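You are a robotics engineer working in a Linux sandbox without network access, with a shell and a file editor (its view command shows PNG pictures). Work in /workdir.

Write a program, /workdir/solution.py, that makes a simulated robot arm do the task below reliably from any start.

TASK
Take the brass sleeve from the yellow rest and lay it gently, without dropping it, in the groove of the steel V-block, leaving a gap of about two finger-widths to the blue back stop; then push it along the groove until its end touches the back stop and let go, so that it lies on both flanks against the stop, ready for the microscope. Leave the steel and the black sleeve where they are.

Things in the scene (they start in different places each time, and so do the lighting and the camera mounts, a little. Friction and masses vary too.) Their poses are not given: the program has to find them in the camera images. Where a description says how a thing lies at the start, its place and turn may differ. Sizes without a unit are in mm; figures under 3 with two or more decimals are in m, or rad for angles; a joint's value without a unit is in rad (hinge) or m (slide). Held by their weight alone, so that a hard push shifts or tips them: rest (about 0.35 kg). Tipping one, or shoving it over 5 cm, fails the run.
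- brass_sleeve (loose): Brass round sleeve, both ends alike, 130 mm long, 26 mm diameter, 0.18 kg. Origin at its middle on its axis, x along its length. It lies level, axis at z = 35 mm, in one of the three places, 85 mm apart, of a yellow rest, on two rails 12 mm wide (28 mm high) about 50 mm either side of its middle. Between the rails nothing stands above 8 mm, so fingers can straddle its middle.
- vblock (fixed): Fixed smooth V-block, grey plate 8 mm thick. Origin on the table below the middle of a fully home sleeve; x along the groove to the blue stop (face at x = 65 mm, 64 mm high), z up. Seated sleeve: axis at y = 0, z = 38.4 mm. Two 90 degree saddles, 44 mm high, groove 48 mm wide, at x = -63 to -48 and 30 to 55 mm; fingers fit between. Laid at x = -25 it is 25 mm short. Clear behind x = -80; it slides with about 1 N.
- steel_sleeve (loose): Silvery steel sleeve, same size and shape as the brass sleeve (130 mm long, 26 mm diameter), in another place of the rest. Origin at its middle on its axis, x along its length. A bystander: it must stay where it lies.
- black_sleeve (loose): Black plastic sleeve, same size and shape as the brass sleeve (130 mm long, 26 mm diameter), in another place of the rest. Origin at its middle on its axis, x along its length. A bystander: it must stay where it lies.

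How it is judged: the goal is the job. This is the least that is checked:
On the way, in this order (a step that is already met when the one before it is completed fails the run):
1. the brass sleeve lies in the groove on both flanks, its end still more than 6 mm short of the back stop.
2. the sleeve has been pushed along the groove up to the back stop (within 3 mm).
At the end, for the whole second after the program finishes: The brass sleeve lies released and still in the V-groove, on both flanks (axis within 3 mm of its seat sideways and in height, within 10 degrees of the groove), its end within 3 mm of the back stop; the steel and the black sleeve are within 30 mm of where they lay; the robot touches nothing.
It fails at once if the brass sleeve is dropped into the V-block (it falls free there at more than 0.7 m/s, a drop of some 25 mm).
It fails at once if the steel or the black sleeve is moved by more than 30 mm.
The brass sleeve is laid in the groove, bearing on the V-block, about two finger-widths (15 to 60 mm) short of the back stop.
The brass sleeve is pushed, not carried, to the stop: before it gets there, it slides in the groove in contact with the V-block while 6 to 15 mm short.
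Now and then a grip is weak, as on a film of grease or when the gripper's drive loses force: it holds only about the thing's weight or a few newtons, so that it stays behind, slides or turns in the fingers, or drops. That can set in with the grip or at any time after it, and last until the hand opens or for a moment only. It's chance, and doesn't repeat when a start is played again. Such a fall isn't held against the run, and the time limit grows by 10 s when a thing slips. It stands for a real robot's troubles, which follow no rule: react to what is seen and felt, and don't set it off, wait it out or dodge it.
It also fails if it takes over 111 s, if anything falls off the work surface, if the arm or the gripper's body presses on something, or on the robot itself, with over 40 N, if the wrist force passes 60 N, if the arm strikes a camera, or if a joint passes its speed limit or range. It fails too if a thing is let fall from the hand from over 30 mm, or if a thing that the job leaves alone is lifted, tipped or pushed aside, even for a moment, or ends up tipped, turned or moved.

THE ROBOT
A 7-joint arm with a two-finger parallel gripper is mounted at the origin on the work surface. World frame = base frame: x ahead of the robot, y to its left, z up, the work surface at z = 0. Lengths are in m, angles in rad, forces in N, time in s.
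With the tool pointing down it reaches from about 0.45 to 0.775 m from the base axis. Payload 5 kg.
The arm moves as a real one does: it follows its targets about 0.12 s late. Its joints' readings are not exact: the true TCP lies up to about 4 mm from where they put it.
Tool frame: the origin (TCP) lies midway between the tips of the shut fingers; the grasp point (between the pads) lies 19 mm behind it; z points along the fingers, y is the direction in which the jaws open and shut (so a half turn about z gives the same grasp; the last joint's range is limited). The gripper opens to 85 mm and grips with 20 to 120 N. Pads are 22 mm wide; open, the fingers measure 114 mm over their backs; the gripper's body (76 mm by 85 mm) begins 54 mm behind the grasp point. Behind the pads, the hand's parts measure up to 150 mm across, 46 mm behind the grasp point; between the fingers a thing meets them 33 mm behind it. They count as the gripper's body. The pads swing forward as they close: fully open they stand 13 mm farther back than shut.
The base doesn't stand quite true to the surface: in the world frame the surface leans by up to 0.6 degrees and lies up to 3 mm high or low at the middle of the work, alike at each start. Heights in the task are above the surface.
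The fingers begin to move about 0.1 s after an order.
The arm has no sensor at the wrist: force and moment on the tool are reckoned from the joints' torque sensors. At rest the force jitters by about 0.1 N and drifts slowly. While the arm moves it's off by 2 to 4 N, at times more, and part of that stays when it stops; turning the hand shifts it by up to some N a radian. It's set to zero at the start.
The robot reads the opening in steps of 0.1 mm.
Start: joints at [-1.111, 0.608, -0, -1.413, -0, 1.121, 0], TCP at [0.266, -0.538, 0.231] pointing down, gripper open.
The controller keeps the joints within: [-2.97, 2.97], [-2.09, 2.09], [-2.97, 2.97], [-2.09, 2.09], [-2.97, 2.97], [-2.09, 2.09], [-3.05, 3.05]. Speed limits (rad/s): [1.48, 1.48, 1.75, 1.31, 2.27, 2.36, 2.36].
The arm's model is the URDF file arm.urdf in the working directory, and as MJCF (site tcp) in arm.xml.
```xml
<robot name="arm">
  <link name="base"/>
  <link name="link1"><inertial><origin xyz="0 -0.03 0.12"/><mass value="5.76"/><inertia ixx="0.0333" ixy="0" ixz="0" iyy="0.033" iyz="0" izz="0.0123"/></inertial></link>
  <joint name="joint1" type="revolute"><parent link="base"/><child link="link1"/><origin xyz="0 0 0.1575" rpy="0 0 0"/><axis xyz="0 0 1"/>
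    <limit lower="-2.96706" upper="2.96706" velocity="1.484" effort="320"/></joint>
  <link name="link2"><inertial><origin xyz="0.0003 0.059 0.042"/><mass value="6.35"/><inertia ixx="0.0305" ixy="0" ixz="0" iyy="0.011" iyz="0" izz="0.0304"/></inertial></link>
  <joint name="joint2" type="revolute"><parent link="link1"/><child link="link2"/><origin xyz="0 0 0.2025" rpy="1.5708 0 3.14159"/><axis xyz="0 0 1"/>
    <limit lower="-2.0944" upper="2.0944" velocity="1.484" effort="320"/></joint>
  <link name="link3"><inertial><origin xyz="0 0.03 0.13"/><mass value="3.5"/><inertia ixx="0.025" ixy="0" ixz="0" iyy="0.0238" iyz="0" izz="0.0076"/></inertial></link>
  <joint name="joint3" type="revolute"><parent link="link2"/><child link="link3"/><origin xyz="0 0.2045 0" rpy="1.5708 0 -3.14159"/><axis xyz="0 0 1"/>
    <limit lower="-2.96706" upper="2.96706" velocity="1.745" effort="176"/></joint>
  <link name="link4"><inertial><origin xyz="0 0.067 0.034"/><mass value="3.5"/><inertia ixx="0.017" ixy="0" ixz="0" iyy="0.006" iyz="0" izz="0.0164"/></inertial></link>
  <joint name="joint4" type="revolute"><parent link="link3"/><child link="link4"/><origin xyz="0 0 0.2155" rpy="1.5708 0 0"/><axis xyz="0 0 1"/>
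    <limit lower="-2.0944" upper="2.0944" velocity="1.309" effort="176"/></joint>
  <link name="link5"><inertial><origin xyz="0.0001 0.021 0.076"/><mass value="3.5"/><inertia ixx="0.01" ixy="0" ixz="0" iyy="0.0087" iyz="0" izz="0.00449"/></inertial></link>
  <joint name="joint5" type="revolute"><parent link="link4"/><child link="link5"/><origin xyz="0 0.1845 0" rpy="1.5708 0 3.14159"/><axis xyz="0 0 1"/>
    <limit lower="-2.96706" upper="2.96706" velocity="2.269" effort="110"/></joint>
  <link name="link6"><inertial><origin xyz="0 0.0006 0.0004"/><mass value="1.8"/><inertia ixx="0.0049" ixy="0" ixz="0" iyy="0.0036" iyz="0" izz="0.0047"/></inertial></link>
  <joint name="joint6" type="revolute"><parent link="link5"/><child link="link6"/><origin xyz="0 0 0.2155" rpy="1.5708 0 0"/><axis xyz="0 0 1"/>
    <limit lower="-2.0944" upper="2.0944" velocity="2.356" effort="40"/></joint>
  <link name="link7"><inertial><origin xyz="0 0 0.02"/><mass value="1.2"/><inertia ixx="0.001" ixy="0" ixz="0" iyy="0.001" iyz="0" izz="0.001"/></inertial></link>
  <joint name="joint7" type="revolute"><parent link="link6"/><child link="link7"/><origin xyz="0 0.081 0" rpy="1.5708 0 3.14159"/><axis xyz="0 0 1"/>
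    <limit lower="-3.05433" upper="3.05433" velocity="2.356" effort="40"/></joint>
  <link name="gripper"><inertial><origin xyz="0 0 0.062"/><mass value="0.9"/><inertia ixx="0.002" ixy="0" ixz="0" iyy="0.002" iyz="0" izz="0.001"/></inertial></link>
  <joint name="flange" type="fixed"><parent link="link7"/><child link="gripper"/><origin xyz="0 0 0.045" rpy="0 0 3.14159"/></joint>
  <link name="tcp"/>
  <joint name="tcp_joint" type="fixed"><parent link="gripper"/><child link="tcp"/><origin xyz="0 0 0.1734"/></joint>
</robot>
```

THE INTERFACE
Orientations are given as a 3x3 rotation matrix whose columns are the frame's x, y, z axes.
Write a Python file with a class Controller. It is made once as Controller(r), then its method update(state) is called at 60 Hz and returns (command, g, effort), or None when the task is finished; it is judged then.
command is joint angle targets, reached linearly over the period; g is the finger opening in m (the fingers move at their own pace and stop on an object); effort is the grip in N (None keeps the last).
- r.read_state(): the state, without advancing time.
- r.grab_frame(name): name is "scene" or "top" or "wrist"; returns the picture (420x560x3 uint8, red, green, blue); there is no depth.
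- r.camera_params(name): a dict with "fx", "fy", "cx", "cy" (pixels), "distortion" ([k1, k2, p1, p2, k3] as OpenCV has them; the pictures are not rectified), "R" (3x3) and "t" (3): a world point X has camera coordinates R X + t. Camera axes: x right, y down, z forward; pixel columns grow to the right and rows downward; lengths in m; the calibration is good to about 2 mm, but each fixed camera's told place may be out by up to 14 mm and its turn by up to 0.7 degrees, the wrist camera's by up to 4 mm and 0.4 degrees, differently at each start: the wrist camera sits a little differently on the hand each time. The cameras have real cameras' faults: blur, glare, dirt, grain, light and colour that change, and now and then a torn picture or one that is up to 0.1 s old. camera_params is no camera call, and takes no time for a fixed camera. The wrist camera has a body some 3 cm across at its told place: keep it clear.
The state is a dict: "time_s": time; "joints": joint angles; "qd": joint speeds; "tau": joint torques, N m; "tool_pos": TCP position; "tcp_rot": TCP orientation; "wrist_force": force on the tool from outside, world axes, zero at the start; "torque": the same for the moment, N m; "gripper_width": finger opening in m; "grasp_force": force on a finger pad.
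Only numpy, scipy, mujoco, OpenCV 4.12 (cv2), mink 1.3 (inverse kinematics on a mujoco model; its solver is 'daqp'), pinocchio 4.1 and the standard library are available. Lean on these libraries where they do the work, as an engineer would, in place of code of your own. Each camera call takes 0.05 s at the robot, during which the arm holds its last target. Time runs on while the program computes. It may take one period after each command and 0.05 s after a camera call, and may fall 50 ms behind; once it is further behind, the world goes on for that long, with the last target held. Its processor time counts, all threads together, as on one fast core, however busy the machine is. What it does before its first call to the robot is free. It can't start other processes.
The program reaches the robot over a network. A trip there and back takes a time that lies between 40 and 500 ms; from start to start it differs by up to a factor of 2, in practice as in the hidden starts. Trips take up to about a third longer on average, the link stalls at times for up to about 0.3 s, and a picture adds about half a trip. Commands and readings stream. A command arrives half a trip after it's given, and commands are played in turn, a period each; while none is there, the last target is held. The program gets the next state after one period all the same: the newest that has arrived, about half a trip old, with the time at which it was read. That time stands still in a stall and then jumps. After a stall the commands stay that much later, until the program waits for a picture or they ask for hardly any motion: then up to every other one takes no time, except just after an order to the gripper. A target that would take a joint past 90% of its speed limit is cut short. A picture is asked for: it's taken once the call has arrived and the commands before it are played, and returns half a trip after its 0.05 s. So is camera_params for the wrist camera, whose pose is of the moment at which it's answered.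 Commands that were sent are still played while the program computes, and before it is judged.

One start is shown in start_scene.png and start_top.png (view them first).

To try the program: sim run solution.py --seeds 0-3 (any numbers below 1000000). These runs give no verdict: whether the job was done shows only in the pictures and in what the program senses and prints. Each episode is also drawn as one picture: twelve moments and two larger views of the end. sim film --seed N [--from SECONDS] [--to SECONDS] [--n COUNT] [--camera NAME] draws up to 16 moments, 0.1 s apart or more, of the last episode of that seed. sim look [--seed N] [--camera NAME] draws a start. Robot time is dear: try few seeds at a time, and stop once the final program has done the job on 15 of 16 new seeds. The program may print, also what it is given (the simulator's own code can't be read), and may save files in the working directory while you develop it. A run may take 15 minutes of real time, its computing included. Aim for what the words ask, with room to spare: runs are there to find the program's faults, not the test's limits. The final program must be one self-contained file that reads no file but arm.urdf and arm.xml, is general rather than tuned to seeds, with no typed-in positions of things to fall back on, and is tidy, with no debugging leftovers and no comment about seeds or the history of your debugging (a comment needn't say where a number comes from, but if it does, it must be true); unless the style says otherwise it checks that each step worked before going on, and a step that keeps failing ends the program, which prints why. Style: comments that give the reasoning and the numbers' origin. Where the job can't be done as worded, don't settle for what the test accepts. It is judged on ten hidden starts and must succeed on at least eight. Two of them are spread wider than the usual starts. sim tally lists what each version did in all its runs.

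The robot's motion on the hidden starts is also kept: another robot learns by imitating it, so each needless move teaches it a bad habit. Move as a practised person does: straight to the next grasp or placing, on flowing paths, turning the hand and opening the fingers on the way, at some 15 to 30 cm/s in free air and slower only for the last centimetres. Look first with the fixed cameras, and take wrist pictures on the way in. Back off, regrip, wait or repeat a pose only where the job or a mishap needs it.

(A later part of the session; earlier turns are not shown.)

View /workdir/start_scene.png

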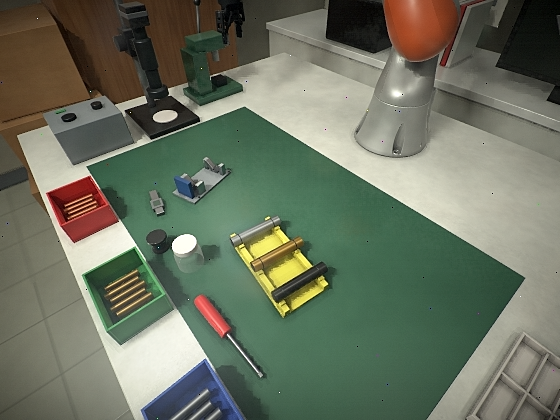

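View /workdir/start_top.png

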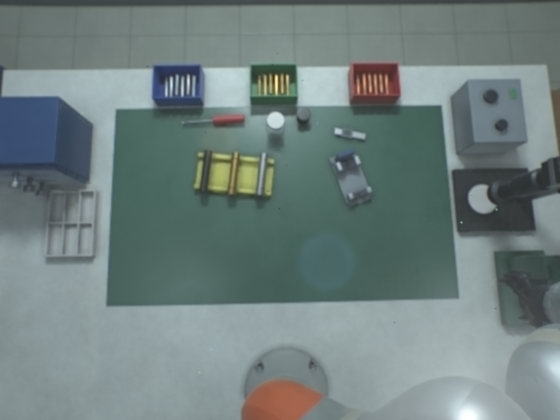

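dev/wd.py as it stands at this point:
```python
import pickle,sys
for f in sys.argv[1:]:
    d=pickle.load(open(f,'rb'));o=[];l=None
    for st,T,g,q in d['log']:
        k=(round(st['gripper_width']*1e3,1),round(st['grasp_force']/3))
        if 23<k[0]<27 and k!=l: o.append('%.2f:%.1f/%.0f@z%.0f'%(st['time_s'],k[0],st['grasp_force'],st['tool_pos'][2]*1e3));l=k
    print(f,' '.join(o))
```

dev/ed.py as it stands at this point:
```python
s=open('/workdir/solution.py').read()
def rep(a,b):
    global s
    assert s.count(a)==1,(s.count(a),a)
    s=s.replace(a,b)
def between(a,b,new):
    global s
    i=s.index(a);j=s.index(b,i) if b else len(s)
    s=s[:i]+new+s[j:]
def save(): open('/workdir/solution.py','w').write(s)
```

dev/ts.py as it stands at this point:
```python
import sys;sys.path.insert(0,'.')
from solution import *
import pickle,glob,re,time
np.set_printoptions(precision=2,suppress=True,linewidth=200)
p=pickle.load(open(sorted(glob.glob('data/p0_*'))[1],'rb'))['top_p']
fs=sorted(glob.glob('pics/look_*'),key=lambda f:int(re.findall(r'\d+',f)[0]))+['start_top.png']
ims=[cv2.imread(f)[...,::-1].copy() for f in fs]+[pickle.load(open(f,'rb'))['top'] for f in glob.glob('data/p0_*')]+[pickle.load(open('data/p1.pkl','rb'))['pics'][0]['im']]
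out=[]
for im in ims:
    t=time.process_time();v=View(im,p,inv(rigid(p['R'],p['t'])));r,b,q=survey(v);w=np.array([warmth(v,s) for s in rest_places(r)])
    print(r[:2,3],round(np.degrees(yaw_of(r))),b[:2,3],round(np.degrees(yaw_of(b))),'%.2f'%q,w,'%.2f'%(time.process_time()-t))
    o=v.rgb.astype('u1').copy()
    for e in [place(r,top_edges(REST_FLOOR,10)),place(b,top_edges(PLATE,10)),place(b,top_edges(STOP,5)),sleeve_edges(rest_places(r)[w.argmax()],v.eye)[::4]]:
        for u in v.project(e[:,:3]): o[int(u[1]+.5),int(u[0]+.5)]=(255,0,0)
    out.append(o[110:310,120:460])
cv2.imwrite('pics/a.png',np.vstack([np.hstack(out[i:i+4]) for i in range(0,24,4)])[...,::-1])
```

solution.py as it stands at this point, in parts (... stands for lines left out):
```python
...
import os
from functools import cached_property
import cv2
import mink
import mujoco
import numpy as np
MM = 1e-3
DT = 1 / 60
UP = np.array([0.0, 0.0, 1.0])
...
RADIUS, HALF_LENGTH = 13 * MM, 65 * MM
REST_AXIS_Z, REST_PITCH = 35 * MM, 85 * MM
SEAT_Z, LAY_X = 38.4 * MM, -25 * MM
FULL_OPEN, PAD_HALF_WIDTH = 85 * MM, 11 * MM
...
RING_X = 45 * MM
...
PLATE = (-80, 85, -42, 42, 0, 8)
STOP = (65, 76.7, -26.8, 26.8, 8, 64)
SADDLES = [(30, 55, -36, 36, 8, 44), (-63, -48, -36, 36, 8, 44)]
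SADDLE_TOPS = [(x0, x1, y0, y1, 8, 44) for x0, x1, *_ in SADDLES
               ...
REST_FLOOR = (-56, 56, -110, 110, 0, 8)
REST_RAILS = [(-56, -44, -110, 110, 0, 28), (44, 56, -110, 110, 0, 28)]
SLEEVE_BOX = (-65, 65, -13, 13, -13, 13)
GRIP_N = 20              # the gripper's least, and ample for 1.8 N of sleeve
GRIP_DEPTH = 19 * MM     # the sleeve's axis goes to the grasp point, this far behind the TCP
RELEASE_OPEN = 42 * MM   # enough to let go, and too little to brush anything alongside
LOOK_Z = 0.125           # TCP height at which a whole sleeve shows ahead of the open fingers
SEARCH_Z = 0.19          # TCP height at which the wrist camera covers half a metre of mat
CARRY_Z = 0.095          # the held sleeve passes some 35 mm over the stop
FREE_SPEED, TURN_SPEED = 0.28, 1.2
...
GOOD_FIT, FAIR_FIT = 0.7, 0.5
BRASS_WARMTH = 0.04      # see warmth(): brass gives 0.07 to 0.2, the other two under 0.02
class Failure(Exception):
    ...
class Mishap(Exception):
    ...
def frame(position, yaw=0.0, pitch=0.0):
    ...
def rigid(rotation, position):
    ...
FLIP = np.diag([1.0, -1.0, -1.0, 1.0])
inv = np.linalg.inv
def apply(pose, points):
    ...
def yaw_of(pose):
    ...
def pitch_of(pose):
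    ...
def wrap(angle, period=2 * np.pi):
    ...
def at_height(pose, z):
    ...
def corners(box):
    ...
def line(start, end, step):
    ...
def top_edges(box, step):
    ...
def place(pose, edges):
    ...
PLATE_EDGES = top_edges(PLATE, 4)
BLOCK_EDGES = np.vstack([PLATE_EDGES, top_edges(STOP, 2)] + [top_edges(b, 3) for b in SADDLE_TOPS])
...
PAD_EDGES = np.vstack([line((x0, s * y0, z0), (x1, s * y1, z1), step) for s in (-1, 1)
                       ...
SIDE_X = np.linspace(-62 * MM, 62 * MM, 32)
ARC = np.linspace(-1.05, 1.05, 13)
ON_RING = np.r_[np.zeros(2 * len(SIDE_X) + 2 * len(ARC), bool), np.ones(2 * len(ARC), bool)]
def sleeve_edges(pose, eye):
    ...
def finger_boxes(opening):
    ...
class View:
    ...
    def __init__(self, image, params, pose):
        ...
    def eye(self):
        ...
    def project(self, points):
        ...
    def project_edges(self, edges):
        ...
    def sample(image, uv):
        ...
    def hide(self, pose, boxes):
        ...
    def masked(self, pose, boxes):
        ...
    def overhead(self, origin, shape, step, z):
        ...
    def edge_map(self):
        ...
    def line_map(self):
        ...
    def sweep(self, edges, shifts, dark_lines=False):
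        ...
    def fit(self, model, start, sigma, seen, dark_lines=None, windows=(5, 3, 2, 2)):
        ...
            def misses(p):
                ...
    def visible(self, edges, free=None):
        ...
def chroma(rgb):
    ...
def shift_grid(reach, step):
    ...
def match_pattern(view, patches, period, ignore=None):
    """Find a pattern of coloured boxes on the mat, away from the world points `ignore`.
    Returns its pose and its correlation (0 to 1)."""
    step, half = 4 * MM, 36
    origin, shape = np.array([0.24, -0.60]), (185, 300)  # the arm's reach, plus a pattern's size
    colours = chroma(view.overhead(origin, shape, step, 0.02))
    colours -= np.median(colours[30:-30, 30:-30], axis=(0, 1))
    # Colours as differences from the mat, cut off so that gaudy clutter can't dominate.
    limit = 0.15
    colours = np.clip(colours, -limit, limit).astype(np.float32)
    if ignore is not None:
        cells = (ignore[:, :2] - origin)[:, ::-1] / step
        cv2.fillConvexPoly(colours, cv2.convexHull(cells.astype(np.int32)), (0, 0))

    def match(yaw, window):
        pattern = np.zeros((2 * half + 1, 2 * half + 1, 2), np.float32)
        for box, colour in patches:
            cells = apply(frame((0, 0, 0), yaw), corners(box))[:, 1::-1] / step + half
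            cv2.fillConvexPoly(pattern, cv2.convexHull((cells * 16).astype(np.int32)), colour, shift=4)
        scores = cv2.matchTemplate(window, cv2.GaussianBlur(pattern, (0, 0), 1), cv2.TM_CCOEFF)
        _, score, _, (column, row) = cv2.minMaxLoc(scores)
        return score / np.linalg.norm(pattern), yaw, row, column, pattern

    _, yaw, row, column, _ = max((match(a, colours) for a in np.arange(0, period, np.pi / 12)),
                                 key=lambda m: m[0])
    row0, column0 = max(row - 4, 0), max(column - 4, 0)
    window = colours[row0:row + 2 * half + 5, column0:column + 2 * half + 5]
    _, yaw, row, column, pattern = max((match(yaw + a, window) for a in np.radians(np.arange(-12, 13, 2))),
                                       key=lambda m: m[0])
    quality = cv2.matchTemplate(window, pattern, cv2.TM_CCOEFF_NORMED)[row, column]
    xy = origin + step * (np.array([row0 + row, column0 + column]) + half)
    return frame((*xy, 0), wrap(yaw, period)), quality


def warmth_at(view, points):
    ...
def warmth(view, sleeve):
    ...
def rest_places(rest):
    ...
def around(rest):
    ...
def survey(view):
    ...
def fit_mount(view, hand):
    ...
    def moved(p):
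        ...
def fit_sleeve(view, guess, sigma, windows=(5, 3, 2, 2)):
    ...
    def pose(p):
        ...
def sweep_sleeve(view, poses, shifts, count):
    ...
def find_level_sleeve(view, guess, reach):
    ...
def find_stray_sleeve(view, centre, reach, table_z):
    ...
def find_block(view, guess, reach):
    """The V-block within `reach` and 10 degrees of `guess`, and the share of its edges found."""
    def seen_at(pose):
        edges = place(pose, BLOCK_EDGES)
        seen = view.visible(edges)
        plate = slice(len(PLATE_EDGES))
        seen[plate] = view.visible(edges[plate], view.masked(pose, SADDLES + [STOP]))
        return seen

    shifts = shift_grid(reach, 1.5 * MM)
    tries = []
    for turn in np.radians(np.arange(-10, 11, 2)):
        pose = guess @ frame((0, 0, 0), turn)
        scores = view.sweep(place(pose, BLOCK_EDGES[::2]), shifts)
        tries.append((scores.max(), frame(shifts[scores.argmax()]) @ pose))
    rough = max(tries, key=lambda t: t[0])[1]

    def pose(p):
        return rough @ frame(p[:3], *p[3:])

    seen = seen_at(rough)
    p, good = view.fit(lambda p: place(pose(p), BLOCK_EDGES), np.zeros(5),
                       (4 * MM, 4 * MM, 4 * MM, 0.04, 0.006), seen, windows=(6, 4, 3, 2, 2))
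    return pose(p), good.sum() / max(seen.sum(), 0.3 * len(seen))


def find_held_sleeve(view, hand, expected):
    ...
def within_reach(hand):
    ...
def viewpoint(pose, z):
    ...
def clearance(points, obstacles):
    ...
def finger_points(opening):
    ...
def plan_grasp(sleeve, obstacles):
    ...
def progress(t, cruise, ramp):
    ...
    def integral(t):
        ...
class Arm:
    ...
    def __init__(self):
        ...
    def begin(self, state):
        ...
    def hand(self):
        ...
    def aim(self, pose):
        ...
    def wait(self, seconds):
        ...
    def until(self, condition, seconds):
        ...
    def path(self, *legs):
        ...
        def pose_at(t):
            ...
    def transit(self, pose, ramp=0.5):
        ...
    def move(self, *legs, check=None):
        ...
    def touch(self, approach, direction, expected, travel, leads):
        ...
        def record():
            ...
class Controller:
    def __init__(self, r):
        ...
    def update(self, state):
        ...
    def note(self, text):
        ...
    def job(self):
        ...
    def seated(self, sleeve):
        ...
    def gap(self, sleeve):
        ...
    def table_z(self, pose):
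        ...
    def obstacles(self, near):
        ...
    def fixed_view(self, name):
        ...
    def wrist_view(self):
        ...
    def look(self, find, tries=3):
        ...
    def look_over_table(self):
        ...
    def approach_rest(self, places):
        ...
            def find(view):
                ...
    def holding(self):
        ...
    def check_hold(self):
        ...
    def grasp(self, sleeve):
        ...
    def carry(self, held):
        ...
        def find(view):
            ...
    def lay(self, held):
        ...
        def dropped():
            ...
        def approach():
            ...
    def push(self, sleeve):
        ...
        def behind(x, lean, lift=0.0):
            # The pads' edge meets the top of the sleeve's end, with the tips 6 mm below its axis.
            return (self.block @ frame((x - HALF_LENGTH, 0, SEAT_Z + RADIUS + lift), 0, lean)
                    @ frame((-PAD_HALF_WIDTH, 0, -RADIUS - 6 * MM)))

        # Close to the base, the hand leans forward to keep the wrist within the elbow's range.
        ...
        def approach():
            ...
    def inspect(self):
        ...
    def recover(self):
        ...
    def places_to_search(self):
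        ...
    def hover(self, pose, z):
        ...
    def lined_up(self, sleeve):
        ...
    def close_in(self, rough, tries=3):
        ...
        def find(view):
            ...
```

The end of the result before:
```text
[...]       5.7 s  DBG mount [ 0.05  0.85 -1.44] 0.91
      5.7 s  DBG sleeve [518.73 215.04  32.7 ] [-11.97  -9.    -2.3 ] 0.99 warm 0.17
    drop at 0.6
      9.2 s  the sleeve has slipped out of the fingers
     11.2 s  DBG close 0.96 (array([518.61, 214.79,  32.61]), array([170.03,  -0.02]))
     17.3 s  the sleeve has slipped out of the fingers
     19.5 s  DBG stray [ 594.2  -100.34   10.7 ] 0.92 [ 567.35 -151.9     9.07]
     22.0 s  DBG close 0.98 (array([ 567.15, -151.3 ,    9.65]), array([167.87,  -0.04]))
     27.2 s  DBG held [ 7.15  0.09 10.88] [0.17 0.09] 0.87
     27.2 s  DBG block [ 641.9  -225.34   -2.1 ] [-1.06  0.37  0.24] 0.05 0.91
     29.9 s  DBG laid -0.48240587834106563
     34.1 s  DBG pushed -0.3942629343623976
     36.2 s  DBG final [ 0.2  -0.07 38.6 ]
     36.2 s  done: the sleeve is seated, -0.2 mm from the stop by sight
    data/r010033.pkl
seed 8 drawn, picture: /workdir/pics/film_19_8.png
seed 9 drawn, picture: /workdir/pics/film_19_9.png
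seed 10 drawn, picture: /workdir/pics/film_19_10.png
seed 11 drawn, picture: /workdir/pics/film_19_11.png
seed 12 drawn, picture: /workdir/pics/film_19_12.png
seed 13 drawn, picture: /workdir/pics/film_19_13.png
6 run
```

```bash
cd /workdir; python dev/wd.py data/r039288.pkl data/r010033.pkl data/r324197.pkl; cat > dev/pf.py <<'E'
import sys;sys.path.insert(0,'.')
from solution import *
import pickle
np.set_printoptions(precision=1,suppress=True,linewidth=200)
for f in sys.argv[1:]:
    d=pickle.load(open(f,'rb'));B=inv(d['block'])
    I=[i for i,t in d['notes'] if 'pushed' in t]
    if not I: continue
    L=d['log'][max(I[0]-500,0):I[0]+40];P=np.array([apply(B,l[0]['tool_pos']) for l in L])*1e3;F=np.array([B[:3,:3]@l[0]['wrist_force'] for l in L]);G=np.array([l[0]['grasp_force'] for l in L])
    k=(P[:,2]<36)&(P[:,0]<-60);xe=P[k,0].max()
    f0=F[k&(P[:,0]<xe-28)].mean(0);m=k&(P[:,0]>xe-6)&(P[:,0]<xe-1.5)
    print(f,'pitch %.2f yaw %.0f r %.2f'%(np.degrees(pitch_of(d['block'])),np.degrees(yaw_of(d['block'])),np.hypot(*d['block'][:2,3])),'slide',F[m].mean(0)-f0,'%.1f'%G[m].mean(),'peak %.1f'%(F[k,0].min()-f0[0]),'creep s %.1f'%((k&(P[:,0]>xe-2.5)).sum()/60))
E
python dev/pf.py data/r*.pkl
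python - <<'E'
import pickle,cv2,numpy as np
out=[]
for f in ['636759','324197','010033']:
    P=[p['im'] for p in pickle.load(open('data/r%s.pkl'%f,'rb'))['pics'] if p['n']=='wrist']
    out.append(np.hstack(P[-4:-1]))
cv2.imwrite('pics/a.png',np.vstack(out)[...,::-1])
E
```

View /workdir/pics/a.png

```text
data/r039288.pkl 6.95:25.6/7@z14 6.97:25.2/19@z14 6.98:25.1/19@z14 7.14:25.1/20@z14 7.20:25.2/16@z14 7.22:25.5/8@z14 7.23:25.6/5@z14 7.25:25.7/5@z14 7.27:25.7/4@z14 7.86:25.6/1@z35 7.88:24.8/1@z38 8.90:24.5/0@z97 8.91:25.7/0@z97 12.23:25.6/7@z14 12.24:25.2/19@z14 12.28:25.1/19@z14 12.82:25.1/20@z14 14.32:26.5/0@z95 16.05:23.3/0@z98 16.07:25.7/0@z99 22.22:25.6/6@z2 22.23:25.1/19@z2 22.27:24.9/19@z2 22.77:24.9/20@z2 26.03:25.3/11@z47 26.05:25.3/10@z46 26.07:25.5/9@z45 28.63:24.9/0@z64
data/r010033.pkl 7.90:26.8/0@z14 7.92:25.2/20@z14 7.95:25.1/19@z14 8.00:25.1/20@z14 8.18:25.3/11@z14 8.20:25.6/7@z14 8.24:25.7/5@z14 8.74:25.7/4@z18 8.93:25.1/2@z37 8.94:23.3/2@z39 10.07:23.3/0@z96 10.08:25.7/0@z97 13.73:25.1/19@z14 14.36:25.1/20@z14 16.13:25.6/1@z95 16.38:26.7/0@z95 16.40:23.3/0@z95 24.64:25.6/6@z1 24.66:25.1/19@z1 25.36:24.9/20@z1 28.50:25.2/14@z47 28.52:25.3/10@z46 28.53:25.5/10@z45 30.36:25.5/11@z25 30.38:25.5/10@z25 30.55:26.0/0@z25 31.26:26.3/0@z64 31.27:23.7/0@z65
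data/r324197.pkl 7.91:25.6/7@z15 7.92:25.2/19@z15 7.93:25.1/19@z15 8.57:25.1/20@z15 9.75:25.6/1@z95 9.76:26.5/0@z95 9.99:26.7/0@z95 10.01:24.4/0@z95 11.68:23.3/0@z98 18.34:26.8/2@z9 18.36:24.9/22@z9 18.38:24.8/19@z9 18.54:24.8/20@z9 18.60:24.9/17@z9 18.62:25.5/7@z9 18.65:25.6/6@z9 18.73:25.6/4@z9 19.18:24.5/2@z15 19.19:23.7/3@z17 20.24:23.3/0@z99 20.26:25.7/0@z100 26.15:24.8/19@z9 26.79:24.8/20@z10 29.56:25.1/14@z56 29.57:25.2/11@z55 29.59:25.3/10@z54 30.93:25.3/11@z35 32.19:24.9/0@z69
data/r010033.pkl pitch 0.05 yaw -9 r 0.68 slide [-2.2 -0.4  2. ] 1.1 peak -16.0 creep s 1.8
data/r039288.pkl pitch -0.20 yaw -18 r 0.61 slide [-1.6 -1.   2.1] 1.2 peak -13.1 creep s 2.0
data/r068144.pkl pitch 0.18 yaw -14 r 0.65 slide [nan nan nan] nan peak -14.3 creep s 0.1
data/r265062.pkl pitch -0.09 yaw 12 r 0.60 slide [-2.8 -0.6  1.3] 1.0 peak -14.8 creep s 1.9
data/r299339.pkl pitch 0.07 yaw -5 r 0.62 slide [-3.2 -0.9  2.9] 1.6 peak -12.8 creep s 2.4
data/r324197.pkl pitch 1.02 yaw -12 r 0.49 slide [-6.2 -0.5  6. ] 3.8 peak -12.2 creep s 3.4
data/r561726.pkl pitch 0.27 yaw -10 r 0.49 slide [-2.4 -0.6  1.5] 1.1 peak -9.1 creep s 2.5
data/r614953.pkl pitch 0.23 yaw 4 r 0.54 slide [-3.  -2.6  4.4] 2.4 peak -12.8 creep s 2.3
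data/r636759.pkl pitch 0.52 yaw 12 r 0.56 slide [-5.8 -1.8  5. ] 2.8 peak -15.6 creep s 2.3
data/r711292.pkl pitch -0.26 yaw -19 r 0.66 slide [-1.9 -0.2  0.7] 1.2 peak -7.1 creep s 4.5
data/r830326.pkl pitch 0.51 yaw -8 r 0.58 slide [-9.1 -1.6  9.7] 4.9 peak -13.8 creep s 4.4
data/r879669.pkl pitch -0.23 yaw 19 r 0.63 slide [-2.6 -0.8  0.3] 0.7 peak -8.4 creep s 3.5
data/r980126.pkl pitch 0.26 yaw -16 r 0.59 slide [-5.5 -1.2  4.8] 2.8 peak -13.7 creep s 2.6
/workdir/dev/pf.py:12: RuntimeWarning: Mean of empty slice.
  print(f,'pitch %.2f yaw %.0f r %.2f'%(np.degrees(pitch_of(d['block'])),np.degrees(yaw_of(d['block'])),np.hypot(*d['block'][:2,3])),'slide',F[m].mean(0)-f0,'%.1f'%G[m].mean(),'peak %.1f'%(F[k,0].min()-f0[0]),'creep s %.1f'%((k&(P[:,0]>xe-2.5)).sum()/60))
numpy/_core/_methods.py:136: RuntimeWarning: invalid value encountered in divide
  ret = um.true_divide(
numpy/_core/_methods.py:144: RuntimeWarning: invalid value encountered in scalar divide
  ret = ret.dtype.type(ret / rcount)
```

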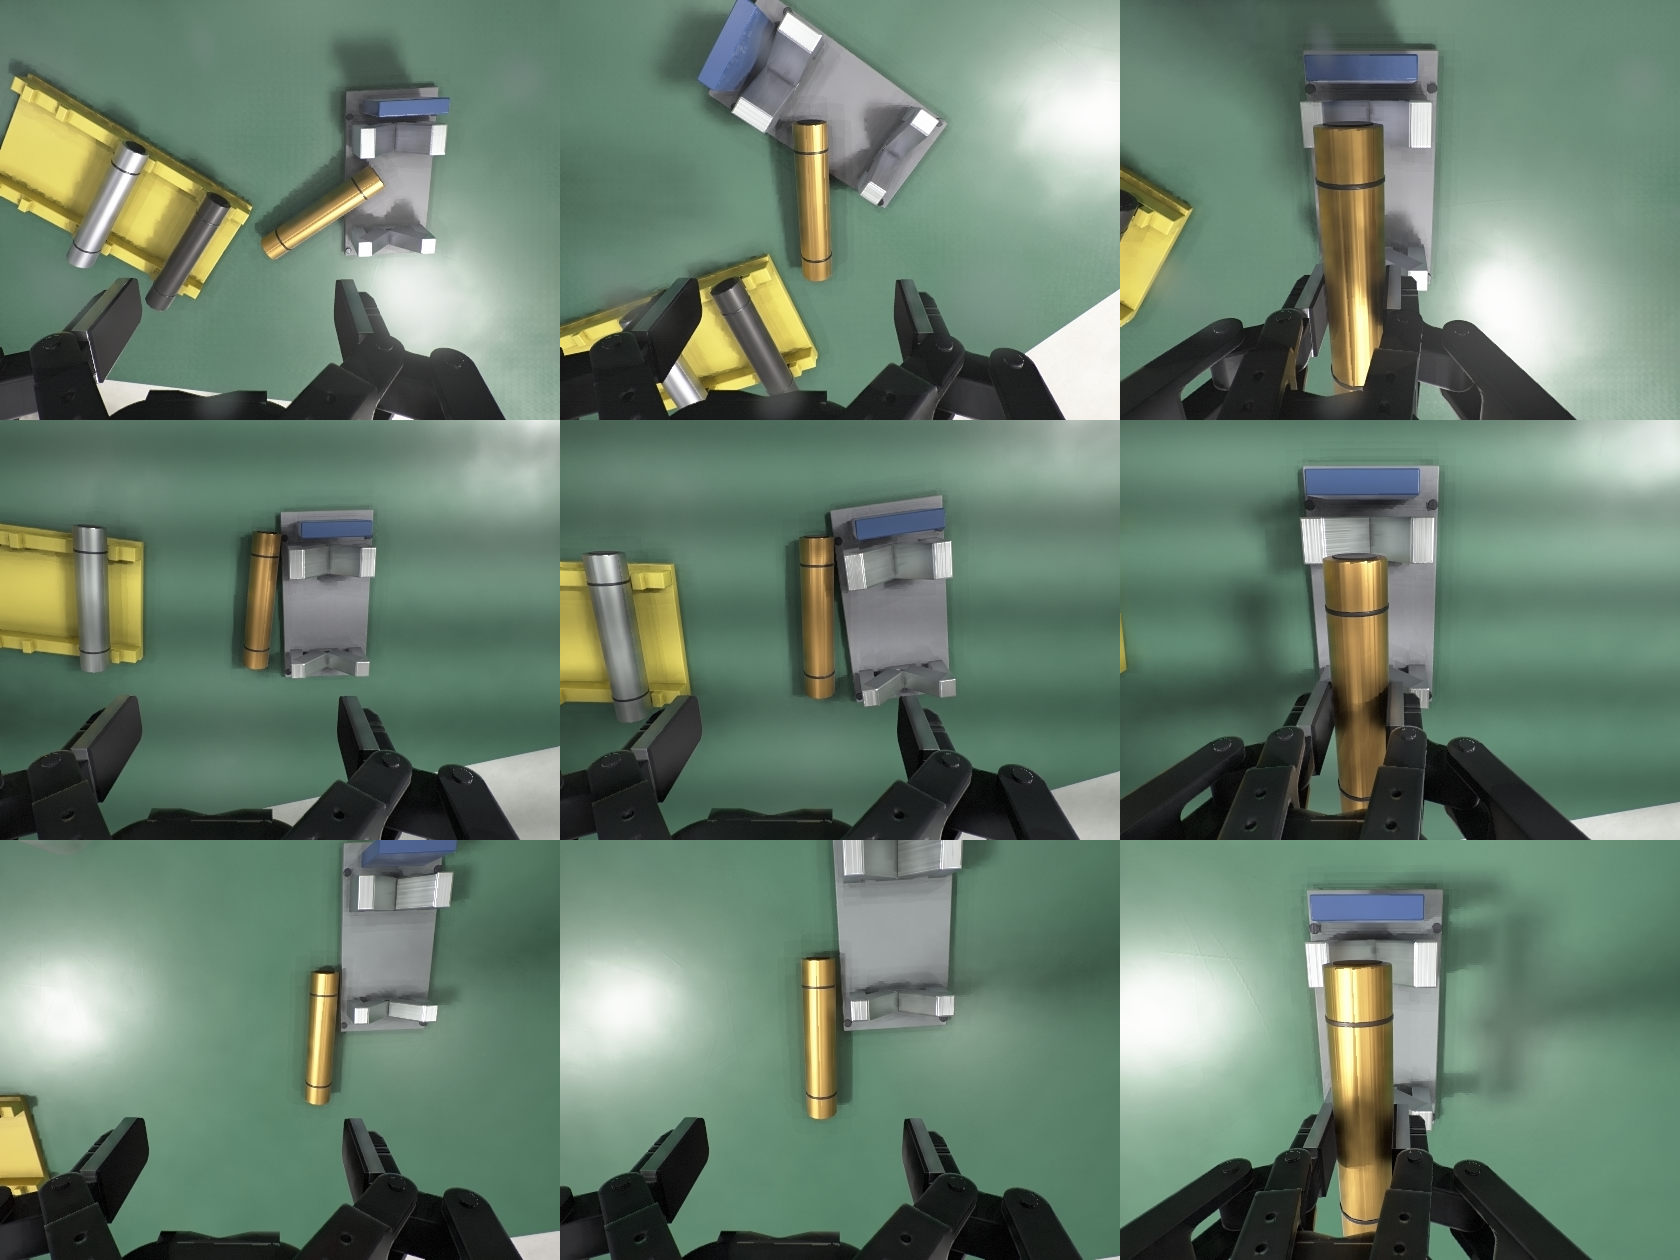

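```bash
cd /workdir; PYTHONPATH=dev python - <<'E'
from ed import *
rep('''    return pose(p), good.sum() / max(seen.sum(), 0.3 * len(seen))''','''    # The slope soaks up the camera's error of turn; the block itself is level about its seat.
    seat = pose(p) @ frame(SEAT_Z * UP)
    return at_height(seat, seat[2, 3] - SEAT_Z), good.sum() / max(seen.sum(), 0.3 * len(seen))''')
rep('''            # The pads' edge meets the top of the sleeve's end, with the tips 6 mm below its axis.
            return (self.block @ frame((x - HALF_LENGTH, 0, SEAT_Z + RADIUS + lift), 0, lean)
''','''            # The pads' edge meets the top of the sleeve's end, with the tips 6 mm below its axis.
            # The path climbs 1 in 50, more than the table can lean: on a path that dips, the
            # rubber pads drag the sleeve down and wedge it in the groove with some 10 N.
            return (self.block @ frame((x - HALF_LENGTH, 0, SEAT_Z + RADIUS + lift + x / 50), 0, lean)
''')
rep("origin, shape = np.array([0.24, -0.60]), (185, 300)","origin, shape = np.array([0.20, -0.62]), (190, 310)")
between("        scores = cv2.matchTemplate(window, cv2.Gauss","    _, yaw, row, column, _ = max",'''        # Taking off a blurred copy asks for plain mat all round, which the table's edge lacks.
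        pattern = cv2.GaussianBlur(pattern, (0, 0), 1)
        scores = cv2.matchTemplate(window, pattern - cv2.GaussianBlur(pattern, (0, 0), 7), cv2.TM_CCORR)
        _, score, _, (column, row) = cv2.minMaxLoc(scores)
        return score / np.linalg.norm(pattern), yaw, row, column, pattern

''')
save()
E
for s in $(seq 100 135); do sim look --seed $s --camera top; done | tail -1
sed -i 's/^out=\[\]/out=[];cv2.setNumThreads(1)/; s/for i in range(0,24,4)/for i in range(0,60,6)/; s/out\[i:i+4\]/out[i:i+6]/; s/o\[110:310,120:460\]/o[120:290,140:440]/' dev/ts.py; python dev/ts.py
```

View /workdir/pics/a.png

```text
picture: /workdir/pics/look_59.png
[0.62 0.3 ] -6 [ 0.56 -0.19] -19 0.89 [0.01 0.14 0.03] 0.26
[0.65 0.09] -15 [ 0.54 -0.18] 0 0.92 [ 0.01  0.12 -0.01] 0.24
[0.58 0.1 ] 0 [ 0.63 -0.15] -19 0.91 [0.03 0.05 0.15] 0.24
[0.41 0.18] -13 [ 0.57 -0.17] -11 0.91 [-0.04 -0.02  0.1 ] 0.25
[0.56 0.19] 11 [ 0.59 -0.18] -9 0.90 [0.03 0.07 0.15] 0.24
[0.59 0.14] -6 [ 0.5  -0.06] -13 0.91 [0.02 0.14 0.05] 0.25
[0.51 0.15] -26 [ 0.56 -0.1 ] 7 0.91 [ 0.02 -0.01  0.13] 0.23
[0.57 0.3 ] 6 [ 0.53 -0.29] 9 0.90 [0.14 0.02 0.05] 0.25
[0.53 0.25] 26 [ 0.6  -0.29] -19 0.92 [0.04 0.16 0.02] 0.23
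[0.48 0.12] -2 [ 0.56 -0.27] -21 0.82 [0.06 0.01 0.02] 0.23
[0.59 0.24] -24 [ 0.5  -0.04] -15 0.91 [0.01 0.15 0.03] 0.27
[0.55 0.28] -11 [ 0.66 -0.24] -11 0.88 [0.12 0.01 0.02] 0.29
[0.66 0.32] 26 [ 0.57 -0.11] 11 0.83 [-0.02  0.13  0.01] 0.32
[0.52 0.11] -24 [ 0.57 -0.22] -21 0.68 [0.01 0.14 0.03] 0.28
[0.61 0.17] 28 [ 0.52 -0.09] -6 0.91 [0.06 0.04 0.16] 0.24
[0.67 0.18] -11 [ 0.68 -0.21] -9 0.86 [0.02 0.14 0.01] 0.22
[0.59 0.21] 19 [ 0.52 -0.24] -21 0.93 [0.   0.04 0.15] 0.25
[0.45 0.14] 11 [ 0.6  -0.06] -17 0.94 [0.01 0.03 0.15] 0.23
[0.54 0.1 ] 15 [ 0.65 -0.12] 0 0.91 [ 0.01  0.12 -0.02] 0.23
[0.53 0.19] -34 [ 0.66 -0.2 ] -17 0.91 [0.05 0.02 0.16] 0.23
[0.51 0.16] 19 [ 0.52 -0.07] -19 0.93 [0.03 0.06 0.16] 0.22
[0.59 0.33] 17 [ 0.63 -0.23] 0 0.89 [0.13 0.04 0.02] 0.21
[0.48 0.15] 15 [ 0.53 -0.23] -9 0.72 [ 0.01  0.12 -0.01] 0.22
[0.58 0.1 ] 0 [ 0.65 -0.27] 15 0.91 [0.15 0.08 0.04] 0.22
[0.62 0.2 ] -19 [ 0.69 -0.16] -17 0.84 [0.02 0.16 0.05] 0.23
[0.6  0.18] 2 [ 0.66 -0.1 ] 0 0.84 [0.13 0.02 0.04] 0.22
[0.53 0.1 ] 11 [ 0.7  -0.18] 0 0.84 [0.01 0.15 0.04] 0.22
[0.49 0.15] 2 [ 0.53 -0.2 ] 6 0.93 [0.01 0.15 0.06] 0.23
[0.6 0.1] 0 [ 0.53 -0.24] -11 0.86 [0.01 0.02 0.11] 0.22
[0.51 0.18] -4 [ 0.56 -0.12] -11 0.92 [0.01 0.15 0.04] 0.22
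[0.61 0.17] -4 [ 0.6  -0.18] 0 0.81 [0.04 0.15 0.02] 0.22
[0.5  0.22] 11 [ 0.48 -0.29] 4 0.93 [0.03 0.15 0.05] 0.22
[0.56 0.17] -34 [ 0.65 -0.19] -21 0.92 [0.03 0.01 0.13] 0.22
[0.61 0.14] -8 [ 0.6  -0.28] 0 0.93 [0.15 0.05 0.03] 0.22
[0.65 0.16] -26 [ 0.63 -0.36] 0 0.89 [0.05 0.03 0.15] 0.22
[0.46 0.2 ] -2 [ 0.54 -0.22] 11 0.88 [-0.    0.09  0.01] 0.22
[0.58 0.31] 23 [ 0.65 -0.13] 17 0.80 [0.1  0.01 0.01] 0.21
[0.44 0.22] -15 [ 0.55 -0.12] -6 0.90 [0.03 0.01 0.13] 0.22
[0.63 0.1 ] 28 [ 0.66 -0.24] -11 0.92 [0.02 0.14 0.04] 0.22
[0.53 0.16] -8 [ 0.55 -0.07] -15 0.91 [0.05 0.15 0.01] 0.22
[0.67 0.24] -13 [ 0.52 -0.32] 0 0.83 [0.14 0.02 0.02] 0.22
[0.52 0.23] -26 [ 0.56 -0.25] 0 0.92 [0.13 0.02 0.04] 0.22
[0.57 0.15] -24 [ 0.62 -0.2 ] -11 0.91 [0.   0.03 0.11] 0.23
[0.63 0.28] -17 [ 0.7  -0.15] -15 0.66 [ 0.12  0.02 -0.  ] 0.23
[0.5  0.26] 26 [ 0.67 -0.06] 7 0.88 [0.05 0.15 0.02] 0.23
[0.61 0.26] 23 [ 0.6  -0.08] -11 0.84 [0.01 0.12 0.03] 0.22
[0.52 0.04] 11 [ 0.66 -0.15] 17 0.76 [0.13 0.   0.03] 0.23
[0.45 0.22] 26 [ 0.64 -0.27] 11 0.83 [0.   0.03 0.12] 0.23
[0.61 0.09] 15 [ 0.66 -0.25] -6 0.93 [-0.01  0.02  0.12] 0.23
[0.54 0.14] -30 [ 0.58 -0.15] 15 0.92 [ 0.02 -0.01  0.1 ] 0.25
[0.67 0.13] -19 [ 0.58 -0.18] -6 0.83 [0.04 0.14 0.01] 0.22
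[0.58 0.26] 11 [ 0.52 -0.08] -17 0.92 [0.03 0.01 0.14] 0.24
[0.56 0.17] 13 [ 0.47 -0.16] 15 0.88 [0.05 0.14 0.02] 0.23
[0.45 0.2 ] 30 [ 0.6  -0.25] 0 0.93 [-0.01  0.12  0.01] 0.22
[0.45 0.19] 19 [ 0.58 -0.17] 9 0.86 [-0.01  0.11  0.02] 0.23
[0.56 0.24] -2 [ 0.62 -0.3 ] 17 0.91 [0.15 0.05 0.02] 0.22
[0.66 0.15] -6 [ 0.65 -0.21] 17 0.85 [-0.01  0.1   0.01] 0.22
[0.45 0.21] 17 [ 0.63 -0.01] 17 0.92 [ 0.11  0.01 -0.01] 0.23
[0.56 0.16] 11 [ 0.63 -0.25] -21 0.89 [0.06 0.01 0.01] 0.23
[0.56 0.16] 11 [ 0.63 -0.25] -21 0.89 [0.06 0.01 0.01] 0.23
```

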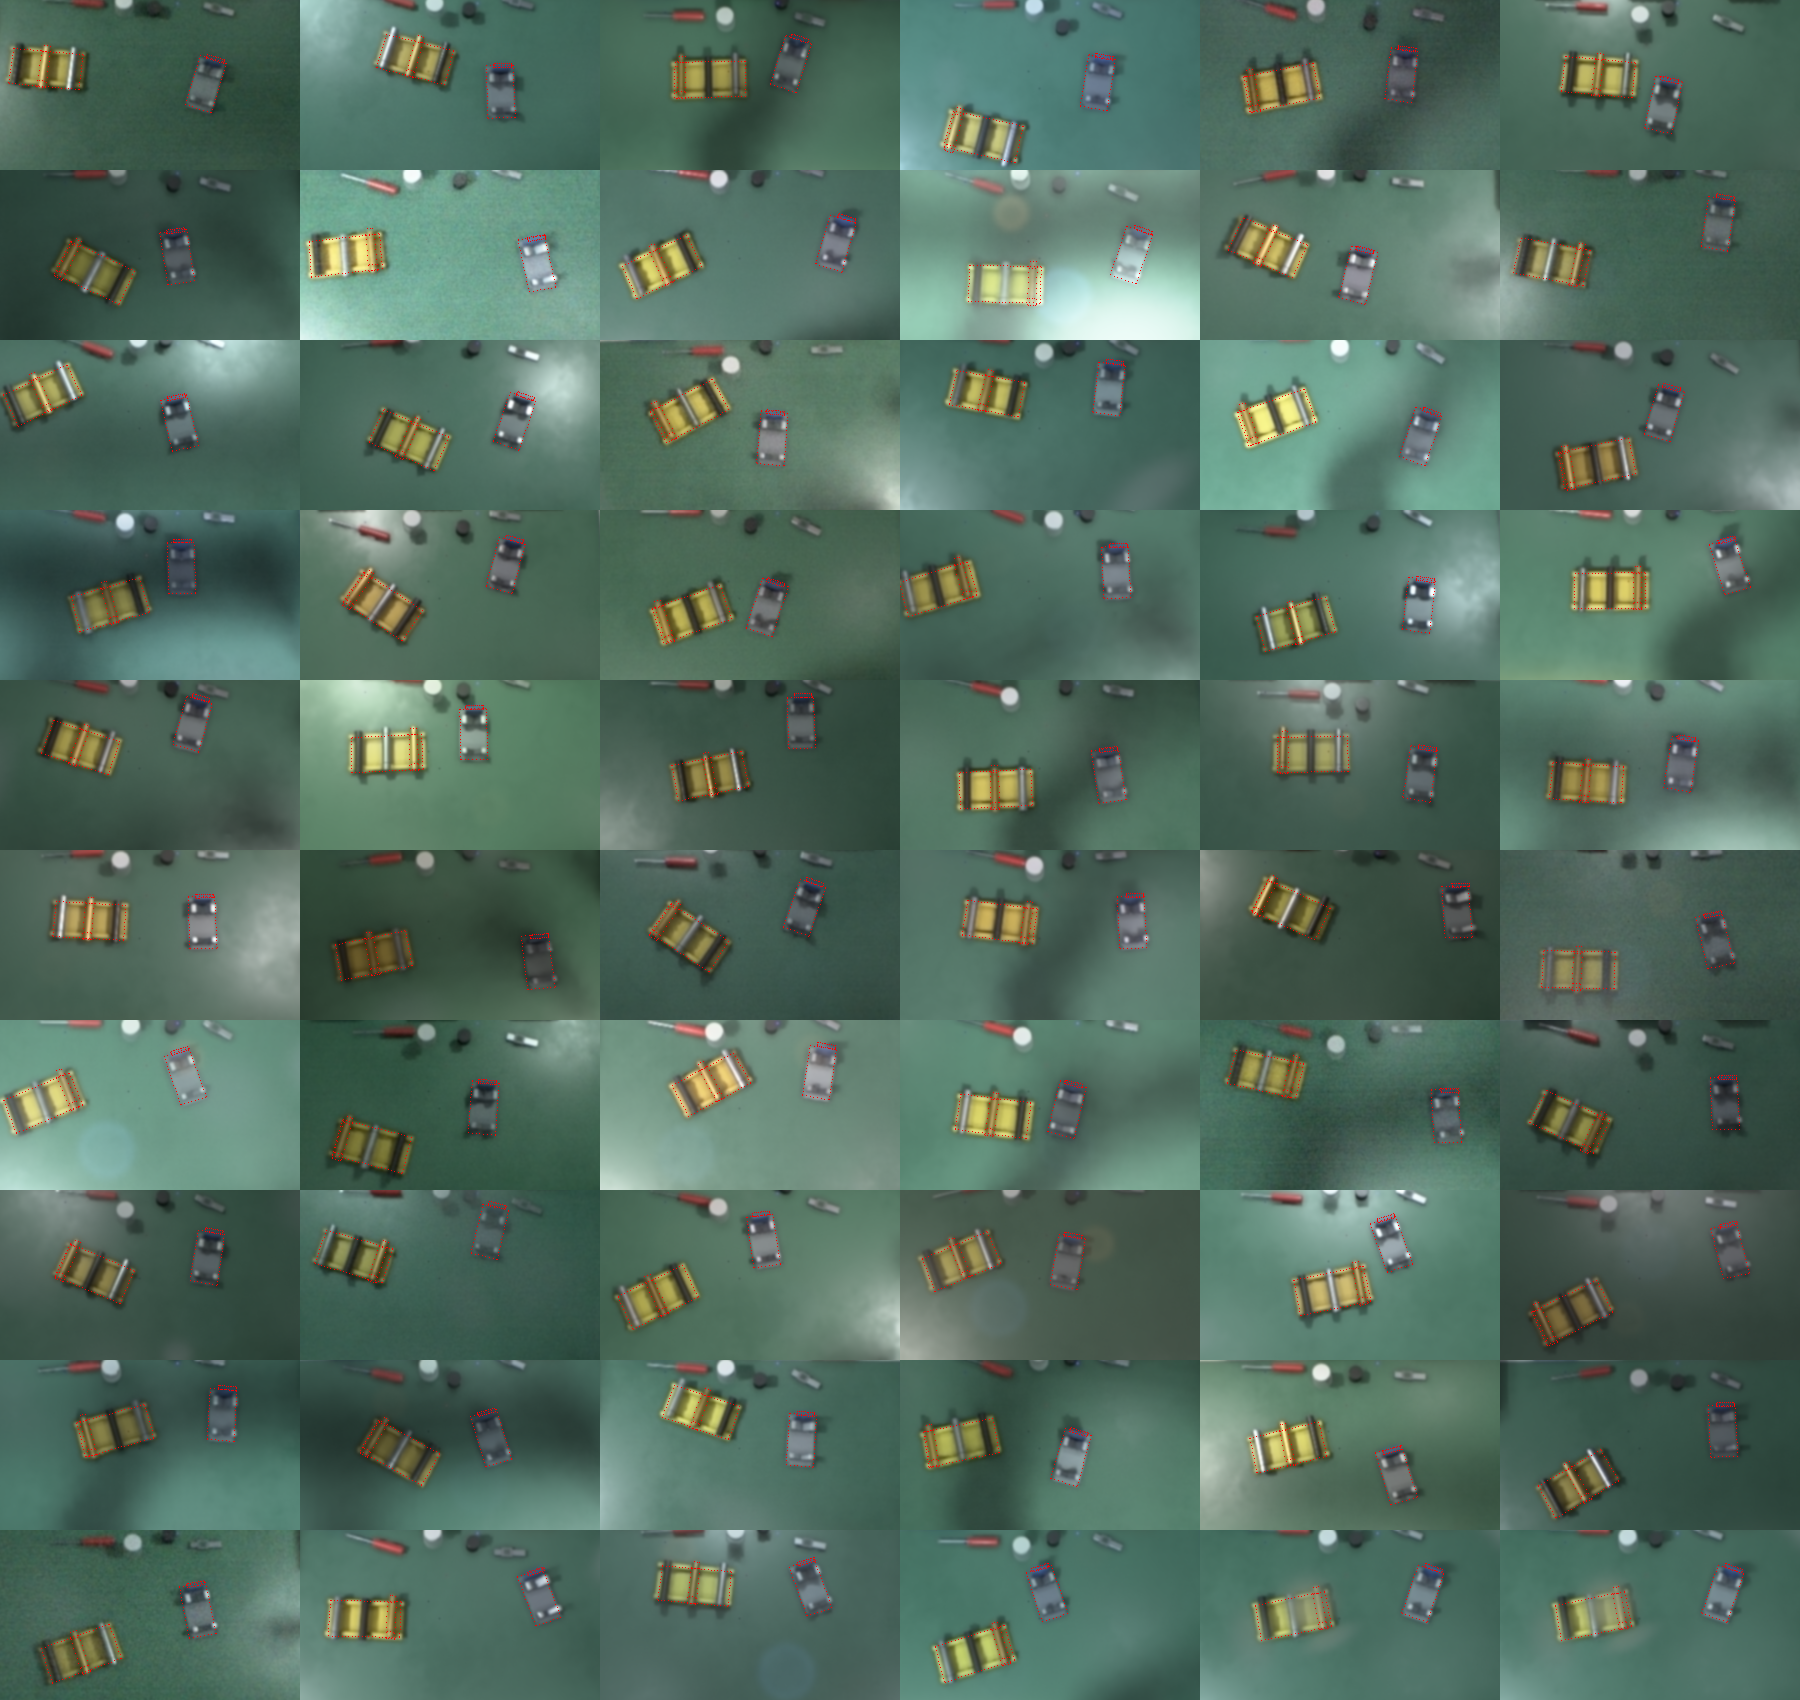

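```bash
cd /workdir; cat > dev/inj3.py <<'E'
_W=Controller
class Controller(_W):
    def carry(s,held):
        if not hasattr(s,'_n'): s._n=0; s._a=s.arm.target[:2,3].copy(); s._lay=False
        return (yield from _W.carry(s,held))
    def lay(s,held):
        s._lay=True
        return (yield from _W.lay(s,held))
    def grasp(s,sl):
        if MODE=='turn' and not hasattr(s,'_n'):
            held=yield from _W.grasp(s,sl@frame((.008,0,0))); return held@frame((-.008,0,0))
        return (yield from _W.grasp(s,sl))
    def places_to_search(s):
        g=_W.places_to_search(s)
        if MODE=='fixed': next(g)
        yield from g
    def inject(s,out):
        if not hasattr(s,'_n'): return out
        T=s.arm.target;d=np.linalg.norm(T[:2,3]-s._a);D=np.linalg.norm(s.block[:2,3]-s._a)
        go={'rest':T[2,3]>.07 and d>.02,'block':d>.9*D,'descent':s._lay and T[2,3]<.06,'turn':d>.3*D,'fixed':d>.4*D}[MODE]
        if MODE=='turn':
            if go and s._n<18: s._n+=1; return out[0],.02575,out[2]
        elif (go or s._n) and s._n<14: s._n+=1; return out[0],.028,out[2]
        return out
E
i=14; for m in rest block descent turn fixed; do (cat solution.py dev/wrap.py; echo "MODE='$m'"; cat dev/inj3.py) > dev/run_$m.py; echo == $m; sim run dev/run_$m.py --seeds $i | grep -v "survey\|mount"; i=$((i+1)); done
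python - <<'E'
from solution import *
import pickle,glob
for f in sorted(glob.glob('data/p0_*')):
    d=pickle.load(open(f,'rb'));p=d['scene_p'];v=View(d['scene'],p,inv(rigid(p['R'],p['t'])));r,b,q=survey(v)
    print(r[:2,3],np.degrees(yaw_of(r)),b[:2,3],np.degrees(yaw_of(b)),q,[warmth(v,s) for s in rest_places(r)])
E
```

```text
== rest
seed 14: ran (32.27 s, 1.47 s of it while the program computed)
  peaks (forces smoothed over 0.04 s; joint_speed as a share of its limit): {'wrist_N': 17.09, 'joint_speed': 0.59}
  printed:
      6.3 s  DBG sleeve [620.73 319.51  33.66] [ -3.27 -12.49  -1.34] 0.98 warm 0.17
     10.5 s  the sleeve has slipped out of the fingers
     12.9 s  DBG stray [602.88 242.83  11.66] 0.99 [613.67 283.67  32.08]
     15.6 s  DBG close 0.95 (array([613.63, 282.87,  31.12]), array([39.44, 10.16]))
     21.4 s  DBG held [-2.34  0.21 18.46] [-0.1   6.79] 0.96
     21.4 s  DBG block [ 546.98 -108.82   -1.86] [ 6.25  3.67 -0.53] 0.00 0.88
     24.4 s  DBG laid -0.20003375878264398
     28.3 s  DBG pushed -0.8799170348988676
     30.6 s  DBG final [-0.58  0.12 38.93]
     30.6 s  done: the sleeve is seated, 0.6 mm from the stop by sight
    data/r591886.pkl
seed 14 drawn, picture: /workdir/pics/film_20_14.png
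1 run
== block
seed 15: ran (29.66 s, 1.33 s of it while the program computed)
  peaks (forces smoothed over 0.04 s; joint_speed as a share of its limit): {'wrist_N': 12.86, 'joint_speed': 0.41}
  printed:
      5.2 s  DBG sleeve [504.37 131.1   33.71] [ 4.37 -4.9  -1.29] 0.98 warm 0.15
     10.5 s  the sleeve has slipped out of the fingers
     12.4 s  DBG stray [529.88 -90.74  11.71] 0.92 [ 532.15 -196.47   40.99]
     15.1 s  DBG close 0.92 (array([ 532.32, -195.12,   41.81]), array([149.03,   9.33]))
     19.4 s  DBG held [ 0.66  0.22 20.65] [ 0.35 -0.03] 0.92
     19.4 s  DBG block [ 558.48 -194.13   -3.95] [-0.14 -0.16 -0.63] 0.00 0.87
     21.5 s  DBG laid -1.8281146497538372
     26.0 s  DBG pushed 0.33701753395099127
     28.0 s  DBG final [-0.3  -0.15 40.48]
     28.0 s  done: the sleeve is seated, 0.3 mm from the stop by sight
    data/r990824.pkl
seed 15 drawn, picture: /workdir/pics/film_21_15.png
1 run
== descent
seed 16: ran (22.27 s, 0.23 s of it while the program computed)
  peaks (forces smoothed over 0.04 s; joint_speed as a share of its limit): {'wrist_N': 15.55, 'joint_speed': 0.45}
  printed:
      5.7 s  DBG sleeve [585.69 274.5   33.63] [10.95 14.1  -1.37] 0.97 warm 0.14
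     10.9 s  DBG held [-0.21  0.11 14.64] [0.01 0.  ] 0.90
     10.9 s  DBG block [520.69 -64.11  -2.56] [-6.26 -2.22 -1.18] 0.00 0.92
     12.0 s  the sleeve has slipped out of the fingers
     14.3 s  DBG close 0.96 (array([495.91, -61.23,  36.12]), array([174.7 ,  -0.03]))
     18.7 s  DBG pushed 0.678145698462031
     20.8 s  DBG final [ 0.44  0.27 39.31]
     20.8 s  done: the sleeve is seated, -0.4 mm from the stop by sight
    data/r528208.pkl
seed 16 drawn, picture: /workdir/pics/film_22_16.png
1 run
== turn
seed 17: ran (22.39 s, 0.22 s of it while the program computed)
  peaks (forces smoothed over 0.04 s; joint_speed as a share of its limit): {'wrist_N': 16.66, 'joint_speed': 0.48}
  printed:
      5.9 s  DBG sleeve [648.06 207.57  33.61] [16.06 -8.43 -1.39] 0.99 warm 0.19
     11.4 s  DBG held [-8.46  0.11 20.01] [ 0.   -0.05] 0.83
     11.4 s  DBG block [ 666.5  -176.41   -1.79] [-1.56  0.01 -0.4 ] 0.00 0.87
     14.0 s  DBG laid -0.850851782758088
     18.6 s  DBG pushed -0.09820779834568243
     20.8 s  DBG final [ 0.16 -0.13 39.43]
     20.8 s  done: the sleeve is seated, -0.2 mm from the stop by sight
    data/r957318.pkl
seed 17 drawn, picture: /workdir/pics/film_23_17.png
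1 run
== fixed
seed 18: ran (32.07 s, 1.37 s of it while the program computed)
  peaks (forces smoothed over 0.04 s; joint_speed as a share of its limit): {'wrist_N': 20.59, 'joint_speed': 0.42}
  printed:
      6.0 s  DBG sleeve [528.93 319.51  33.57] [ 2.15  1.27 -1.43] 0.99 warm 0.13
     10.7 s  the sleeve has slipped out of the fingers
     10.7 s  DBG fixed scene [520.  24.   0.] 0.90
     13.8 s  DBG stray [520.  24.   0.] 0.98 [513.44  10.     8.93]
     16.5 s  DBG close 0.88 (array([513.73,   9.39,  10.54]), array([5.67, 0.07]))
     21.6 s  DBG held [-0.46 -0.08 10.66] [-0.18  0.02] 0.84
     21.6 s  DBG block [ 501.06 -215.94   -2.77] [-5.09 -9.21 -1.34] 0.00 0.86
     23.8 s  DBG laid -1.738191916886727
     28.4 s  DBG pushed 0.49349271270005163
     30.4 s  DBG final [ 0.63 -0.18 39.56]
     30.4 s  done: the sleeve is seated, -0.6 mm from the stop by sight
    data/r842796.pkl
seed 18 drawn, picture: /workdir/pics/film_24_18.png
1 run
[0.464 0.228] 19.0 [0.632 0.004] 15.000000000000009 0.75110734 [np.float32(0.1304337), np.float32(0.0056749573), np.float32(0.0015498359)]
[0.548 0.144] 11.000000000000004 [ 0.612 -0.24 ] -25.000000000000078 0.7847531 [np.float32(0.12876818), np.float32(0.039769243), np.float32(0.046934213)]
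```

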